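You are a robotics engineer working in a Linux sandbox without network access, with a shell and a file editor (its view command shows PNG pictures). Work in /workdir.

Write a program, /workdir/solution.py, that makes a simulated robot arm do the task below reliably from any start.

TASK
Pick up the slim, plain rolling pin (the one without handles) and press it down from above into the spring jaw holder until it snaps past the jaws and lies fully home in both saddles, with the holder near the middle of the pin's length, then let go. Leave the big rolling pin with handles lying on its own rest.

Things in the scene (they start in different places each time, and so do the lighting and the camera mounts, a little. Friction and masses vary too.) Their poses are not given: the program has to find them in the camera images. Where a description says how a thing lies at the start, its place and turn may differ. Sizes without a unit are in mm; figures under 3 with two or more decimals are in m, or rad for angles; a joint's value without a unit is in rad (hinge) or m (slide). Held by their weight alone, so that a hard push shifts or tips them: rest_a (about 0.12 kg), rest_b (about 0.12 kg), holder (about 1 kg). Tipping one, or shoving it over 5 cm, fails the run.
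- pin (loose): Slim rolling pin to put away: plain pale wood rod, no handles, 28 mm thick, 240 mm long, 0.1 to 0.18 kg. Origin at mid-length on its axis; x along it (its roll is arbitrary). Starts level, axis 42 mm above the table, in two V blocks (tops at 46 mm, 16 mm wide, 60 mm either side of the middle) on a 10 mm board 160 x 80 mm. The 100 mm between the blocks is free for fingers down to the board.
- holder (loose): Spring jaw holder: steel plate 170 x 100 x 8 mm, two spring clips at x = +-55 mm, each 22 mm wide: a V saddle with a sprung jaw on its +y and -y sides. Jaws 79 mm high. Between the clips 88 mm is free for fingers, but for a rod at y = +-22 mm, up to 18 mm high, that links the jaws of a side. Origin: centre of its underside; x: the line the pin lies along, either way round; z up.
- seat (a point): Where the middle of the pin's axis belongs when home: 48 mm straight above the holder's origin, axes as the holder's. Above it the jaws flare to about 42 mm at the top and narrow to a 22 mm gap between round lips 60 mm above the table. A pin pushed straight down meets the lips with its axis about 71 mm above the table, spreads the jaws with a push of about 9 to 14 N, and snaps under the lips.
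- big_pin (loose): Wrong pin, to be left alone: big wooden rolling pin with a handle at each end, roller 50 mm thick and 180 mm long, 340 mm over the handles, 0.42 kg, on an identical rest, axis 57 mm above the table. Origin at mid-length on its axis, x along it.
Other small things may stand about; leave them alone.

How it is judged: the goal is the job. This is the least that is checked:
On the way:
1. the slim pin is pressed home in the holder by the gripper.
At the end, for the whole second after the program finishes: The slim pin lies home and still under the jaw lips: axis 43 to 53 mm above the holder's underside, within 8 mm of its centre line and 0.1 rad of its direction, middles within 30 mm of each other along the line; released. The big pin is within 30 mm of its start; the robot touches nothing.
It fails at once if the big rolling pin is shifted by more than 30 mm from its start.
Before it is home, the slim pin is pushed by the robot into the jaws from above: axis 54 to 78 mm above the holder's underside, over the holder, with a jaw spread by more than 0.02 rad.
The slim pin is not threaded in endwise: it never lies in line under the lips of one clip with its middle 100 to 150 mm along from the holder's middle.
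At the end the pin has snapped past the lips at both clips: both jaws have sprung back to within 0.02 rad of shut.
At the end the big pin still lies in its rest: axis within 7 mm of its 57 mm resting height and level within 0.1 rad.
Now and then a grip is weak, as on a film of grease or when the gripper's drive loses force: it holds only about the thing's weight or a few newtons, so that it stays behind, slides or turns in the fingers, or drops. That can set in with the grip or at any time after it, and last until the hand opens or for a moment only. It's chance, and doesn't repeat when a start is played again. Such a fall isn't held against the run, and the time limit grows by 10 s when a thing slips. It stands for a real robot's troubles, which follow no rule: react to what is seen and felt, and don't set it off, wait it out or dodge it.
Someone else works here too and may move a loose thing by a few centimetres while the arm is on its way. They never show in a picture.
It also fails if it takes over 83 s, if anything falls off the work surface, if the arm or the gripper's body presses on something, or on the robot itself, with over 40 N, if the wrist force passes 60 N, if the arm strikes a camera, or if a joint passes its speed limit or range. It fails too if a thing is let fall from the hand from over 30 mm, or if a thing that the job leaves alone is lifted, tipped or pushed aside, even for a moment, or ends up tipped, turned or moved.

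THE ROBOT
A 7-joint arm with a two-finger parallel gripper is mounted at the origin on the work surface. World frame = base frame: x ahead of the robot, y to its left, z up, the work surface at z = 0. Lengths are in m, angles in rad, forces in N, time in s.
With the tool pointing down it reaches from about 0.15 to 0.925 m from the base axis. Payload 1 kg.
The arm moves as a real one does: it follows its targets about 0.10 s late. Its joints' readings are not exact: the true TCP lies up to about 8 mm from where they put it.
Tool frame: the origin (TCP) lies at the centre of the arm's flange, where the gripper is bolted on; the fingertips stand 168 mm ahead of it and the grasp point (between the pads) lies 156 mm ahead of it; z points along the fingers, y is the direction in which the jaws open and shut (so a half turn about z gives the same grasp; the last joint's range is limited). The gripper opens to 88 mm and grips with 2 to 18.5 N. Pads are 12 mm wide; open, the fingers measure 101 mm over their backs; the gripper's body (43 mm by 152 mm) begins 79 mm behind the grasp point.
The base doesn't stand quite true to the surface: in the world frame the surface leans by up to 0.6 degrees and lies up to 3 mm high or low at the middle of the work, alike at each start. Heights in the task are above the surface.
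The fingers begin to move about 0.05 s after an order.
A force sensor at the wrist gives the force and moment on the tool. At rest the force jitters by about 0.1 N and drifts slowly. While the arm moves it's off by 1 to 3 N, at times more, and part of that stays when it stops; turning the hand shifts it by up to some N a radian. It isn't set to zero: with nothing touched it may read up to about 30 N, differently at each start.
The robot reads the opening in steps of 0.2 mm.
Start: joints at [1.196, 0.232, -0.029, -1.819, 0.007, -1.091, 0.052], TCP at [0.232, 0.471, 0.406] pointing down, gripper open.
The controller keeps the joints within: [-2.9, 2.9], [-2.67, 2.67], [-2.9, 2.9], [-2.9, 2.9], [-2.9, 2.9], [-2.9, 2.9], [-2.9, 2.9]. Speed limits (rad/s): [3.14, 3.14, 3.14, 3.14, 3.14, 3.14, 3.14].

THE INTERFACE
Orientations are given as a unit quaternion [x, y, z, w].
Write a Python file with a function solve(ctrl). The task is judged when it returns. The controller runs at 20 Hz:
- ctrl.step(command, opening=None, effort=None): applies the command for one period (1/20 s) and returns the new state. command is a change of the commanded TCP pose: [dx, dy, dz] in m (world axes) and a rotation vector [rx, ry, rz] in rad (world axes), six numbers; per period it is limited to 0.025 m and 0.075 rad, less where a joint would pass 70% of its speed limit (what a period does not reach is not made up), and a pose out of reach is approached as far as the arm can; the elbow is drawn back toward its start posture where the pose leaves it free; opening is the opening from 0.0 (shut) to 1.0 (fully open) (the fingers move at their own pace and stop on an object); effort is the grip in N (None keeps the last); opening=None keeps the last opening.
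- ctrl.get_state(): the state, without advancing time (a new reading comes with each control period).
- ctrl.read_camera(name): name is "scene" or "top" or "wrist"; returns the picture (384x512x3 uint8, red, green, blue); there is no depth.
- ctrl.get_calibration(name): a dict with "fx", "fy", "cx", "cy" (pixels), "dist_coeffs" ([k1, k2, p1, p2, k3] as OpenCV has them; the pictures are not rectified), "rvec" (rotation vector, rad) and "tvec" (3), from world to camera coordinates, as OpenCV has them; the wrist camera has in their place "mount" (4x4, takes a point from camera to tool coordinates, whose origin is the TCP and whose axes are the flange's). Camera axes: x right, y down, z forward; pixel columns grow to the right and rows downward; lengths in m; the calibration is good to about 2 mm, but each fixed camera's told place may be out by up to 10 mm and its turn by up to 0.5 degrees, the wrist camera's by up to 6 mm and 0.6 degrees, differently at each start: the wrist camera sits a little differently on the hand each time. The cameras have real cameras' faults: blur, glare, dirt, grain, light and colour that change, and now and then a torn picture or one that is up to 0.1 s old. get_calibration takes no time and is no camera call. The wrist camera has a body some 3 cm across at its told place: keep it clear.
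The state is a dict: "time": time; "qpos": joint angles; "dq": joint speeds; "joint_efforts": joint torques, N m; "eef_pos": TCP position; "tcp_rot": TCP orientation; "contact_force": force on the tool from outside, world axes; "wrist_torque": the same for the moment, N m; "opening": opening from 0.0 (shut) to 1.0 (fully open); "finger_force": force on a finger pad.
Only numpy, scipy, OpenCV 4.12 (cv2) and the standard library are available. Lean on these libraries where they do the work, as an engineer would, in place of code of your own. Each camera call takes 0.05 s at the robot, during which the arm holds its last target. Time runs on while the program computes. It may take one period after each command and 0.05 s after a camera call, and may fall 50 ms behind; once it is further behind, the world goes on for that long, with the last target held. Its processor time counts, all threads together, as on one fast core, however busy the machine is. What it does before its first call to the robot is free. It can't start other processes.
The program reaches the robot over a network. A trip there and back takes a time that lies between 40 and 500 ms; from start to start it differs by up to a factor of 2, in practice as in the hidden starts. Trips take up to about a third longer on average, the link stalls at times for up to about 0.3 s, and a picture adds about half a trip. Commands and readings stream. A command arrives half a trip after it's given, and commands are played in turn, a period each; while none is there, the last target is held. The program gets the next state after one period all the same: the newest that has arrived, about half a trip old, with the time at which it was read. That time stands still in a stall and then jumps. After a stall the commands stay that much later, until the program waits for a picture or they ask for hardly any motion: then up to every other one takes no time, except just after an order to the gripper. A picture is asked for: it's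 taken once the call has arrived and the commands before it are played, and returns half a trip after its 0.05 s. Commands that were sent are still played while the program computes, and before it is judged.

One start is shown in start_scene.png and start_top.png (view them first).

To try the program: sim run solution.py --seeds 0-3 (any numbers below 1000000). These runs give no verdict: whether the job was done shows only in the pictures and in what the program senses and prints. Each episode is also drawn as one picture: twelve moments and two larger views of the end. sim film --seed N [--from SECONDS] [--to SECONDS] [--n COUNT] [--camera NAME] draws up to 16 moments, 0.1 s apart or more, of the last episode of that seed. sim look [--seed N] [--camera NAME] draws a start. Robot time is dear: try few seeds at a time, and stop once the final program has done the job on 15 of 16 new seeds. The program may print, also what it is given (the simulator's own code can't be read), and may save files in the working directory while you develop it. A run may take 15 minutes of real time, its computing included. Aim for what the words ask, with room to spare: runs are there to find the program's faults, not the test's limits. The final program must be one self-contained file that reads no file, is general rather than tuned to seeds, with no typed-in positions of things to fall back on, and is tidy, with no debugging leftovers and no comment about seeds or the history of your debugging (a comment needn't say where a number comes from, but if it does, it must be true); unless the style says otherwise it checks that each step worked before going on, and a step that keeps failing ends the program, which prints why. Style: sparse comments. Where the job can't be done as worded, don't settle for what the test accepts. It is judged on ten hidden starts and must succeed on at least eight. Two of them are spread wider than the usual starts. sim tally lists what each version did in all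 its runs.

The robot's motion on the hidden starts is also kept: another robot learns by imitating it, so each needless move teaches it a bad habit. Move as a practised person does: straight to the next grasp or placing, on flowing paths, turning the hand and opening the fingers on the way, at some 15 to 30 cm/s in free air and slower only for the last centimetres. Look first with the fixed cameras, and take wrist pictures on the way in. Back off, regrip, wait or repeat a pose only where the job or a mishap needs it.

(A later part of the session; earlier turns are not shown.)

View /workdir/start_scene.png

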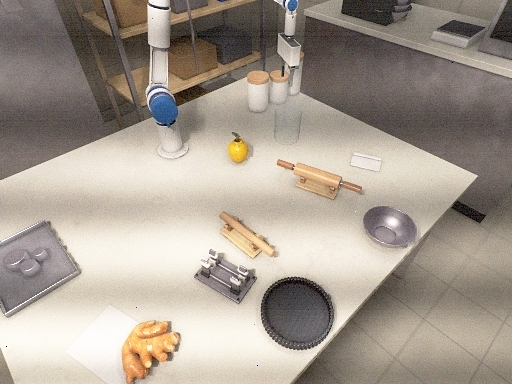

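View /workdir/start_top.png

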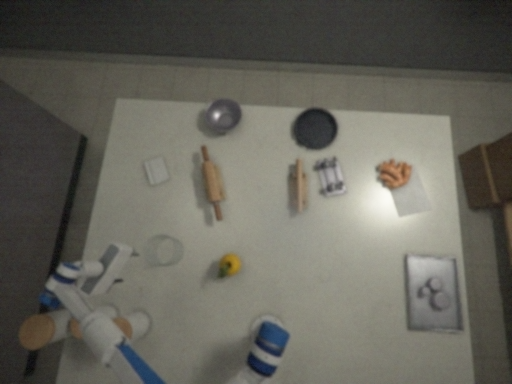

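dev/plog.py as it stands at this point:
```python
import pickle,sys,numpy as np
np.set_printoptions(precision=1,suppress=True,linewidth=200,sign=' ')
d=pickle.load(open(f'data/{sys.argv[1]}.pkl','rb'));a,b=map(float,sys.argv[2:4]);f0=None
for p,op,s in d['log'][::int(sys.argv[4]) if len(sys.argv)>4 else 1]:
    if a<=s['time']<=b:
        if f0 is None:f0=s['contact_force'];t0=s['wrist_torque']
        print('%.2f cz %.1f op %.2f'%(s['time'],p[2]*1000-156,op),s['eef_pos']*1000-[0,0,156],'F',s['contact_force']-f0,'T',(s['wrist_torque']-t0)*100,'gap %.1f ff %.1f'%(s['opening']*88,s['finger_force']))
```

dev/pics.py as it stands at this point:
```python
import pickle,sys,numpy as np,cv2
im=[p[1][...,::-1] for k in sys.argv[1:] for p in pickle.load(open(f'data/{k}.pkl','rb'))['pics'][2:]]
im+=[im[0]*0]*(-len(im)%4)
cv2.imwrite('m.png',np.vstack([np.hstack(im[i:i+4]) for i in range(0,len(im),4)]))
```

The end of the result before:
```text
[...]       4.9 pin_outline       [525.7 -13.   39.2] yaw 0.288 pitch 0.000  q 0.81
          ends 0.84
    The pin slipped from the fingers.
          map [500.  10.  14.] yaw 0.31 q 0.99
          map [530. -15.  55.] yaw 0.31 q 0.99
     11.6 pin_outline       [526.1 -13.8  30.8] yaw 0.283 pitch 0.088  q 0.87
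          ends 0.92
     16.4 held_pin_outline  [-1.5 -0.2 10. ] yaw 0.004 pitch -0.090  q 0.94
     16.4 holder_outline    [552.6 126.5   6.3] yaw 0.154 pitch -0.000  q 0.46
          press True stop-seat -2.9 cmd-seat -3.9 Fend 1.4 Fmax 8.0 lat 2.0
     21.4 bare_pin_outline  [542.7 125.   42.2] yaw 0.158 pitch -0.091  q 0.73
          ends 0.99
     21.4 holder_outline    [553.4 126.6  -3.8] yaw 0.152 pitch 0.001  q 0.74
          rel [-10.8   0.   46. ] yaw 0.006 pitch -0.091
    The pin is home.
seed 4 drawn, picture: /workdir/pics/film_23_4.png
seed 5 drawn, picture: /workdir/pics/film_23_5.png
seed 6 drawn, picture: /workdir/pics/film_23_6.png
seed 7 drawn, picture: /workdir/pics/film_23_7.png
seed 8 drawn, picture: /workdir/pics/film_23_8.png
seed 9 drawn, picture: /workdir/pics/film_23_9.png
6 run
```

```bash
cd /workdir; python3 dev/plog.py r8 4.2 7 2;echo; python3 dev/plog.py r9 6.2 9 2; echo; python3 dev/plog.py r9 17.5 20.3 2; echo; python3 dev/plog.py r4 10.3 12.3 2; python3 dev/pics.py r4 r6 r9 r5
```

View /workdir/m.png

```text
4.25 cz 40.3 op 0.00 [ 399.9  351.6   70.7] F [ 0.  0.  0.] T [ 0.  0.  0.] gap 88.0 ff 0.0
4.34 cz 37.7 op 0.00 [ 399.9  351.6   57.8] F [-0.3  0.9 -0.4] T [-0.3  2.  -0.7] gap 88.0 ff 0.0
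4.43 cz 37.5 op 0.00 [ 399.7  351.3   49.9] F [-0.1 -0.4  0.6] T [-1.   0.9  0.5] gap 88.0 ff 0.0
4.54 cz 37.5 op 0.00 [ 399.6  351.3   43. ] F [-0.4  0.7  0.6] T [ 0.7  1.5 -0.4] gap 82.8 ff 0.0
4.64 cz 37.5 op 0.00 [ 399.4  351.2   38.9] F [-0.3  0.2  0.7] T [-1.1  2.   0.3] gap 66.3 ff 0.0
4.74 cz 37.5 op 0.00 [ 399.4  351.2   38.1] F [-0.2  0.4  0.7] T [-1.6  0.8 -0.7] gap 47.9 ff 0.0
4.84 cz 37.5 op 0.00 [ 399.4  351.2   37.8] F [-0.1  0.8  0.8] T [-0.7  0.9  0.6] gap 29.3 ff 0.0
4.94 cz 38.0 op 0.00 [ 399.4  351.3   37.7] F [-1.1 -0.   3.9] T [-5.9 17.5 -0.2] gap 27.3 ff 18.5
5.05 cz 41.7 op 0.00 [ 399.4  351.2   37.6] F [-0.6  0.4  1.5] T [ 1.6  1.8  1.7] gap 27.5 ff 10.4
5.14 cz 52.0 op 0.00 [ 399.3  351.2   37.4] F [-0.1  0.5  1. ] T [ 4.3 -1.3  0.4] gap 27.7 ff 3.3
5.22 cz 69.5 op 0.00 [ 399.2  351.2   37.5] F [-0.   0.7  0.6] T [ 5.   2.7  0.8] gap 27.7 ff 3.3
5.33 cz 92.4 op 0.00 [ 398.9  351.    39.4] F [-0.6  0.6 -0.1] T [ 7.9  2.2  1.3] gap 27.7 ff 3.3
5.44 cz 114.6 op 0.00 [ 398.2  350.1   47.7] F [-0.4  0.2 -0.6] T [ 4.3  3.4 -0.1] gap 27.7 ff 3.3
5.54 cz 130.4 op 0.00 [ 398.7  350.3   63.6] F [-0.8 -0.9  1.8] T [-17.   -5.7   0.5] gap 17.8 ff 1.6
5.62 cz 139.1 op 0.00 [ 398.8  350.6   79.3] F [-0.4 -0.4  0.3] T [ 0.2  1.  -0.2] gap 3.7 ff 0.0
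5.72 cz 140.8 op 0.68 [ 399.1  349.2  102.3] F [-0.8  0.7 -0.3] T [ 1.5  1.4  1.6] gap 0.4 ff 0.0
5.84 cz 140.8 op 0.68 [ 402.5  337.7  126.5] F [-1.   0.7  0.8] T [-2.4  3.5  0.2] gap 0.4 ff 0.0
5.94 cz 140.8 op 0.68 [ 407.3  324.6  138.2] F [-0.2 -0.2  1.4] T [-2.6 -0.2  0.4] gap 0.4 ff 0.0
6.04 cz 140.8 op 0.68 [ 409.1  318.3  141.8] F [-0.9 -0.2  0.4] T [-1.5  1.1  0.7] gap 5.6 ff 0.0
6.14 cz 140.8 op 0.68 [ 409.5  317.   141.5] F [-0.2 -0.1  0.5] T [-1.   0.5  0.5] gap 22.1 ff 0.0
6.22 cz 141.0 op 1.00 [ 409.3  317.3  141.3] F [-0.1  0.1  0.6] T [-1.   1.6  1.1] gap 37.5 ff 0.0
6.34 cz 144.8 op 1.00 [ 408.9  317.8  141. ] F [-0.1  0.7  0.7] T [-1.5  0.4 -0.3] gap 56.6 ff 0.0
6.44 cz 155.3 op 1.00 [ 408.9  318.   140.8] F [-0.3  0.3  0.5] T [-0.7  0.3  0.2] gap 59.6 ff 0.0
6.53 cz 172.1 op 1.00 [ 408.8  318.1  140.8] F [-0.5  0.   0.4] T [-0.   0.4  0. ] gap 63.9 ff 0.0
6.63 cz 188.0 op 1.00 [ 408.3  317.6  142.5] F [-0.4  0.6  0.2] T [-0.1 -0.2 -0.3] gap 80.2 ff 0.0
6.73 cz 197.1 op 1.00 [ 407.9  317.2  149.9] F [-0.1  0.1 -0. ] T [-1.   1.2  0.9] gap 87.1 ff 0.0
6.83 cz 199.8 op 1.00 [ 408.3  317.5  164.9] F [-0.9 -0.3  0.2] T [-0.9  0.7  0.9] gap 88.0 ff 0.0

6.27 cz 38.1 op 0.00 [526.4 -13.1  54.1] F [ 0.  0.  0.] T [ 0.  0.  0.] gap 88.0 ff 0.0
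6.36 cz 38.1 op 0.00 [526.2 -13.1  47.4] F [-0.5  0.5 -0.1] T [ 0.3  0.6 -0.6] gap 88.0 ff 0.0
6.48 cz 38.1 op 0.00 [525.9 -13.1  40.5] F [ 0.4 -0.3 -0. ] T [ 0.8  1.5  0.6] gap 72.2 ff 0.0
6.57 cz 38.1 op 0.00 [525.8 -13.1  38.8] F [-0.4  0.4 -0. ] T [-0.4  0.4  0.6] gap 57.2 ff 0.0
6.67 cz 38.1 op 0.00 [525.9 -13.1  38.1] F [-0.3  0.1  0.1] T [ 1.2  1.  -0.9] gap 37.1 ff 0.0
6.77 cz 38.1 op 0.00 [525.9 -13.   37.8] F [-0.5 -0.   1. ] T [-0.3  2.8 -1.2] gap 27.3 ff 18.5
6.88 cz 39.5 op 0.00 [525.8 -13.   37.8] F [-0.2 -0.2 -0.4] T [-0.8 -3.7 -0.8] gap 27.3 ff 18.5
6.97 cz 46.4 op 0.00 [525.7 -13.1  37.9] F [-0.5 -0.1 -0.3] T [-1.7 -0.2 -0.6] gap 27.7 ff 4.5
7.08 cz 60.4 op 0.00 [525.6 -13.1  38.1] F [-0.5 -0.3 -0.4] T [-0.2  1.4 -0.4] gap 27.7 ff 4.0
7.17 cz 81.1 op 0.00 [525.6 -13.1  38.3] F [-0.7 -0.3 -0.4] T [-2.3  2.   0.4] gap 27.7 ff 4.0
7.26 cz 104.9 op 0.00 [525.6 -13.1  38.3] F [-0.5 -0.4 -0.4] T [-0.4  1.4  0.7] gap 27.7 ff 4.0
7.38 cz 127.2 op 0.00 [525.7 -13.1  39.2] F [-0.1 -0.8 -0.6] T [-0.5 -0.2  0. ] gap 27.7 ff 4.0
7.47 cz 142.8 op 0.00 [524.9 -13.3  43.8] F [-1.2 -0.7 -1.1] T [-5.7 -2.3  0.8] gap 27.7 ff 4.0
7.57 cz 150.9 op 0.00 [524.4 -13.4  54. ] F [-1.1  0.2 -0.6] T [-2.5  1.5  0.2] gap 27.5 ff 3.9
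7.67 cz 154.1 op 0.00 [525.3 -13.1  74.6] F [-0.8 -0.5  0.1] T [ 0.3 -0.3 -0.7] gap 6.3 ff 0.0
7.76 cz 155.4 op 0.00 [525.4 -12.4  93.5] F [-0.7  0.3 -0.3] T [ 0.4  0.6 -0.4] gap 1.1 ff 0.0
7.88 cz 155.4 op 0.68 [526.6  -9.4 120.7] F [-0.4  0.4 -1.1] T [-1.8  1.1  0.5] gap 0.4 ff 0.0
7.97 cz 155.4 op 0.68 [529.9  -0.7 139.2] F [-0.3  0.4  0.5] T [-2.7  1.4 -1.2] gap 0.4 ff 0.0
8.07 cz 155.4 op 0.68 [ 536.    15.8  150.1] F [ 0.6 -0.2  0.5] T [-1.7  0.7 -0.2] gap 0.4 ff 0.0
8.18 cz 155.4 op 0.68 [ 542.9   36.5  155.7] F [ 0.  -0.2 -0.3] T [ 2.2 -2.6  0.5] gap 0.4 ff 0.0
8.23 cz 155.4 op 0.68 [ 545.8   45.4  157.1] F [ 1.   0.2 -0.6] T [ 3.1 -0.3  0.6] gap 0.4 ff 0.0
8.35 cz 155.4 op 0.68 [ 547.8   52.   157.2] F [-0.7 -0.3 -0. ] T [ 0.6 -0.9  0.9] gap 9.3 ff 0.0
8.46 cz 155.4 op 0.68 [ 548.    52.6  156.7] F [-0.5 -0.2 -0.3] T [ 1.   0.7  0.7] gap 28.2 ff 0.0
8.53 cz 155.6 op 1.00 [ 548.2   52.7  156.5] F [-0.7 -0.3  0. ] T [-1.   0.7  0.3] gap 42.3 ff 0.0
8.68 cz 159.4 op 1.00 [ 548.5   52.8  156.2] F [-0.6 -0.2 -0. ] T [-0.1  0.9  0.7] gap 58.9 ff 0.0
8.76 cz 169.9 op 1.00 [ 548.7   52.8  156.2] F [-0.7  0.1 -0. ] T [-2.1  1.  -0.3] gap 59.8 ff 0.0
8.88 cz 184.9 op 1.00 [ 548.6   52.8  155.6] F [-0.2  0.4 -0.1] T [-0.5  1.2 -0.6] gap 60.0 ff 0.0
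8.97 cz 195.6 op 1.00 [ 548.5   52.8  155.2] F [-0.3 -0.1 -0.1] T [-0.2  1.5  0.4] gap 60.0 ff 0.0

17.56 cz 62.5 op 0.00 [ 565.8  129.    86.4] F [ 0.  0.  0.] T [ 0.  0.  0.] gap 26.9 ff 7.4
17.66 cz 59.0 op 0.00 [ 565.5  129.    77.8] F [-0.2  0.5  0.4] T [ 1.5  0.1 -0.1] gap 26.9 ff 7.4
17.77 cz 55.5 op 0.00 [ 565.9  129.3   74. ] F [-0.   0.3  1. ] T [ 1.9  0.1 -0.2] gap 26.9 ff 7.4
17.87 cz 52.0 op 0.00 [ 566.   129.4   71. ] F [-0.   0.9 -0.1] T [ 1.  -0.1  0.4] gap 26.9 ff 7.4
17.96 cz 48.5 op 0.00 [ 565.9  129.4   67.8] F [ 0.3  0.9  0.7] T [ 1.9  1.1 -0.3] gap 26.9 ff 7.4
18.07 cz 45.0 op 0.00 [ 565.9  129.3   63.8] F [ 0.4  0.3  0.1] T [ 2.2  0.3 -0.7] gap 26.9 ff 7.4
18.17 cz 42.1 op 0.00 [ 565.9  129.3   60.2] F [-1.   0.7  0.2] T [ 1.4  0.3 -1. ] gap 26.9 ff 7.4
18.26 cz 41.4 op 0.00 [ 566.1  129.2   57.4] F [-0.3  0.7  2.9] T [ 2.5  3.3 -0.2] gap 26.9 ff 7.4
18.34 cz 40.9 op 0.00 [ 566.3  129.2   54.7] F [-0.3  0.5  2.6] T [-0.6  2.4  0.1] gap 26.9 ff 7.4
18.47 cz 40.4 op 0.00 [ 566.6  129.2   51.2] F [-1.2  0.5  8.5] T [-2.  27.1  0.3] gap 26.4 ff 18.5
18.56 cz 39.9 op 0.00 [ 566.9  129.2   48.4] F [-0.6  1.   7.3] T [  1.1  16.    0.5] gap 26.4 ff 18.5
18.66 cz 39.4 op 0.00 [ 566.9  129.3   44.9] F [ 0.1  0.6  4.8] T [ 0.8 -0.1 -0.2] gap 26.4 ff 18.5
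18.76 cz 39.0 op 0.00 [ 566.6  129.3   42.5] F [ 1.2  0.9  3. ] T [  2.7 -16.7   1.4] gap 26.4 ff 18.5
18.88 cz 39.0 op 0.00 [ 566.3  129.2   41.5] F [ 1.6  1.3  2.5] T [  2.8 -21.3   0.1] gap 26.4 ff 18.5
18.97 cz 39.0 op 0.00 [ 566.1  129.2   40.9] F [ 1.6  1.1  2.3] T [  3.  -23.2  -0.3] gap 26.4 ff 18.5
19.07 cz 39.0 op 0.68 [ 565.9  129.2   40.3] F [ 1.6  0.5  1.7] T [  2.8 -22.9   0.1] gap 26.4 ff 18.5
19.14 cz 39.0 op 0.68 [ 565.8  129.2   39.8] F [ 1.4  0.4  1.5] T [  3.2 -22.2   0.1] gap 26.4 ff 18.5
19.24 cz 39.0 op 0.68 [ 565.7  129.2   39.2] F [ 1.6  0.7  0.7] T [  3.4 -21.3  -0.9] gap 26.4 ff 18.5
19.38 cz 39.0 op 0.68 [ 565.6  129.2   39.1] F [ 1.8  0.9  0.8] T [  4.1 -18.9  -0.1] gap 26.4 ff 18.5
19.46 cz 39.0 op 0.68 [ 565.6  129.2   39. ] F [ 1.5  1.1  0.6] T [  1.9 -17.7   0.2] gap 26.4 ff 18.5
19.55 cz 39.0 op 0.68 [ 565.3  129.1   38.9] F [-0.   0.7  1.2] T [ 0.9  2.6 -0.1] gap 34.0 ff 0.0
19.68 cz 40.4 op 0.68 [ 565.3  129.2   38.8] F [ 0.2  0.9  1.4] T [ 0.8  1.3 -0.9] gap 54.8 ff 0.0
19.77 cz 47.4 op 0.68 [ 565.3  129.1   38.8] F [ 0.1  0.7  1.5] T [ 1.9  2.4 -0.7] gap 59.4 ff 0.0
19.88 cz 61.5 op 0.68 [ 565.3  129.2   38.8] F [ 0.1  0.8  1.4] T [ 1.1  1.7 -0.3] gap 60.0 ff 0.0
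19.96 cz 82.6 op 0.68 [ 565.3  129.1   38.8] F [-0.1  0.7  1.2] T [ 1.1  0.9 -0.4] gap 60.0 ff 0.0
20.06 cz 109.3 op 0.68 [ 565.3  129.    38.8] F [ 0.2  0.8  1.2] T [ 2.   1.   0.4] gap 60.0 ff 0.0
20.17 cz 134.3 op 0.68 [ 565.2  129.    39. ] F [ 0.4  0.8  1.1] T [ 0.2  1.2  0. ] gap 60.0 ff 0.0
20.27 cz 151.9 op 0.68 [ 565.   129.    43.2] F [ 0.1  0.7  0.7] T [ 1.2  2.4  0.5] gap 60.0 ff 0.0

10.32 cz 59.6 op 0.00 [ 570.  -329.3   74.7] F [ 0.  0.  0.] T [ 0.  0.  0.] gap 27.1 ff 18.5
10.42 cz 56.1 op 0.00 [ 570.  -329.3   71.8] F [-0.3  0.5  0.3] T [-0.6  0.4 -0.6] gap 27.1 ff 18.5
10.53 cz 52.6 op 0.00 [ 570.4 -328.5   67.7] F [ 0.1  2.   2. ] T [32.1 -4.7 -2.2] gap 27.1 ff 18.5
10.62 cz 49.1 op 0.00 [ 570.9 -328.5   65.6] F [-0.9  2.   7.4] T [33.3 15.  -4.2] gap 27.1 ff 18.5
10.72 cz 45.6 op 0.00 [ 571.1 -329.4   63.2] F [-0.7  1.7  7.5] T [29.2  6.4 -2.8] gap 27.1 ff 18.5
10.83 cz 43.0 op 0.00 [ 571.3 -329.3   59.3] F [ 0.9  1.3  5.7] T [22.2 -7.5 -5.4] gap 27.1 ff 18.5
10.91 cz 42.6 op 0.00 [ 571.1 -329.1   55.8] F [ 1.   1.1  3.8] T [ 14.7 -19.   -4.8] gap 27.1 ff 18.5
11.03 cz 42.1 op 0.00 [ 570.  -328.9   49.3] F [ 1.6  0.8  2.1] T [  7.1 -13.2  -2.6] gap 27.1 ff 18.5
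11.11 cz 41.6 op 0.00 [ 569.4 -328.9   45.9] F [ 0.9  1.  -2.3] T [ 16.6 -22.1   8.3] gap 27.1 ff 18.5
11.22 cz 41.1 op 0.00 [ 569.  -328.8   43.3] F [-1.7  2.8  8.3] T [ 43.4  27.5   0.2] gap 27.1 ff 18.5
11.33 cz 41.1 op 0.68 [ 569.2 -329.3   43.2] F [-1.4  2.6  9.3] T [ 43.1  24.1   1.3] gap 27.1 ff 18.5
11.43 cz 41.1 op 0.68 [ 569.4 -329.6   43.2] F [-1.8  2.9 11.1] T [44.5 31.1 -0.8] gap 27.1 ff 18.5
11.53 cz 41.1 op 0.68 [ 569.5 -329.8   43.2] F [-2.   3.  12.5] T [ 46.8  35.4   0.5] gap 27.1 ff 18.5
11.62 cz 41.1 op 0.68 [ 569.8 -330.1   42.7] F [ 0.1 -0.   1.2] T [-1.  -1.3  0.1] gap 28.4 ff 0.0
11.72 cz 41.4 op 0.68 [ 569.2 -330.1   41.5] F [ 0.4  0.3  1.6] T [-2.4  0.1 -0.3] gap 42.9 ff 0.0
11.83 cz 45.1 op 0.68 [ 569.2 -330.    41.2] F [ 0.3  0.   1.8] T [-2.  -1.3  0.3] gap 57.6 ff 0.0
11.93 cz 55.6 op 0.68 [ 569.4 -329.7   41. ] F [ 0.1  0.1  2. ] T [-1.3 -1.   0.8] gap 59.8 ff 0.0
12.03 cz 73.1 op 0.68 [ 569.6 -329.5   40.8] F [ 0.4 -0.   1.8] T [-0.6 -0.6  1.1] gap 60.0 ff 0.0
12.13 cz 97.2 op 0.68 [ 569.7 -329.4   40.8] F [ 0.3  0.1  1.8] T [-2.  -0.4  0.7] gap 60.0 ff 0.0
12.21 cz 123.2 op 0.68 [ 569.4 -329.1   42.6] F [-0.2  0.2  1.4] T [-0.9 -0.8  1.4] gap 60.0 ff 0.0
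```

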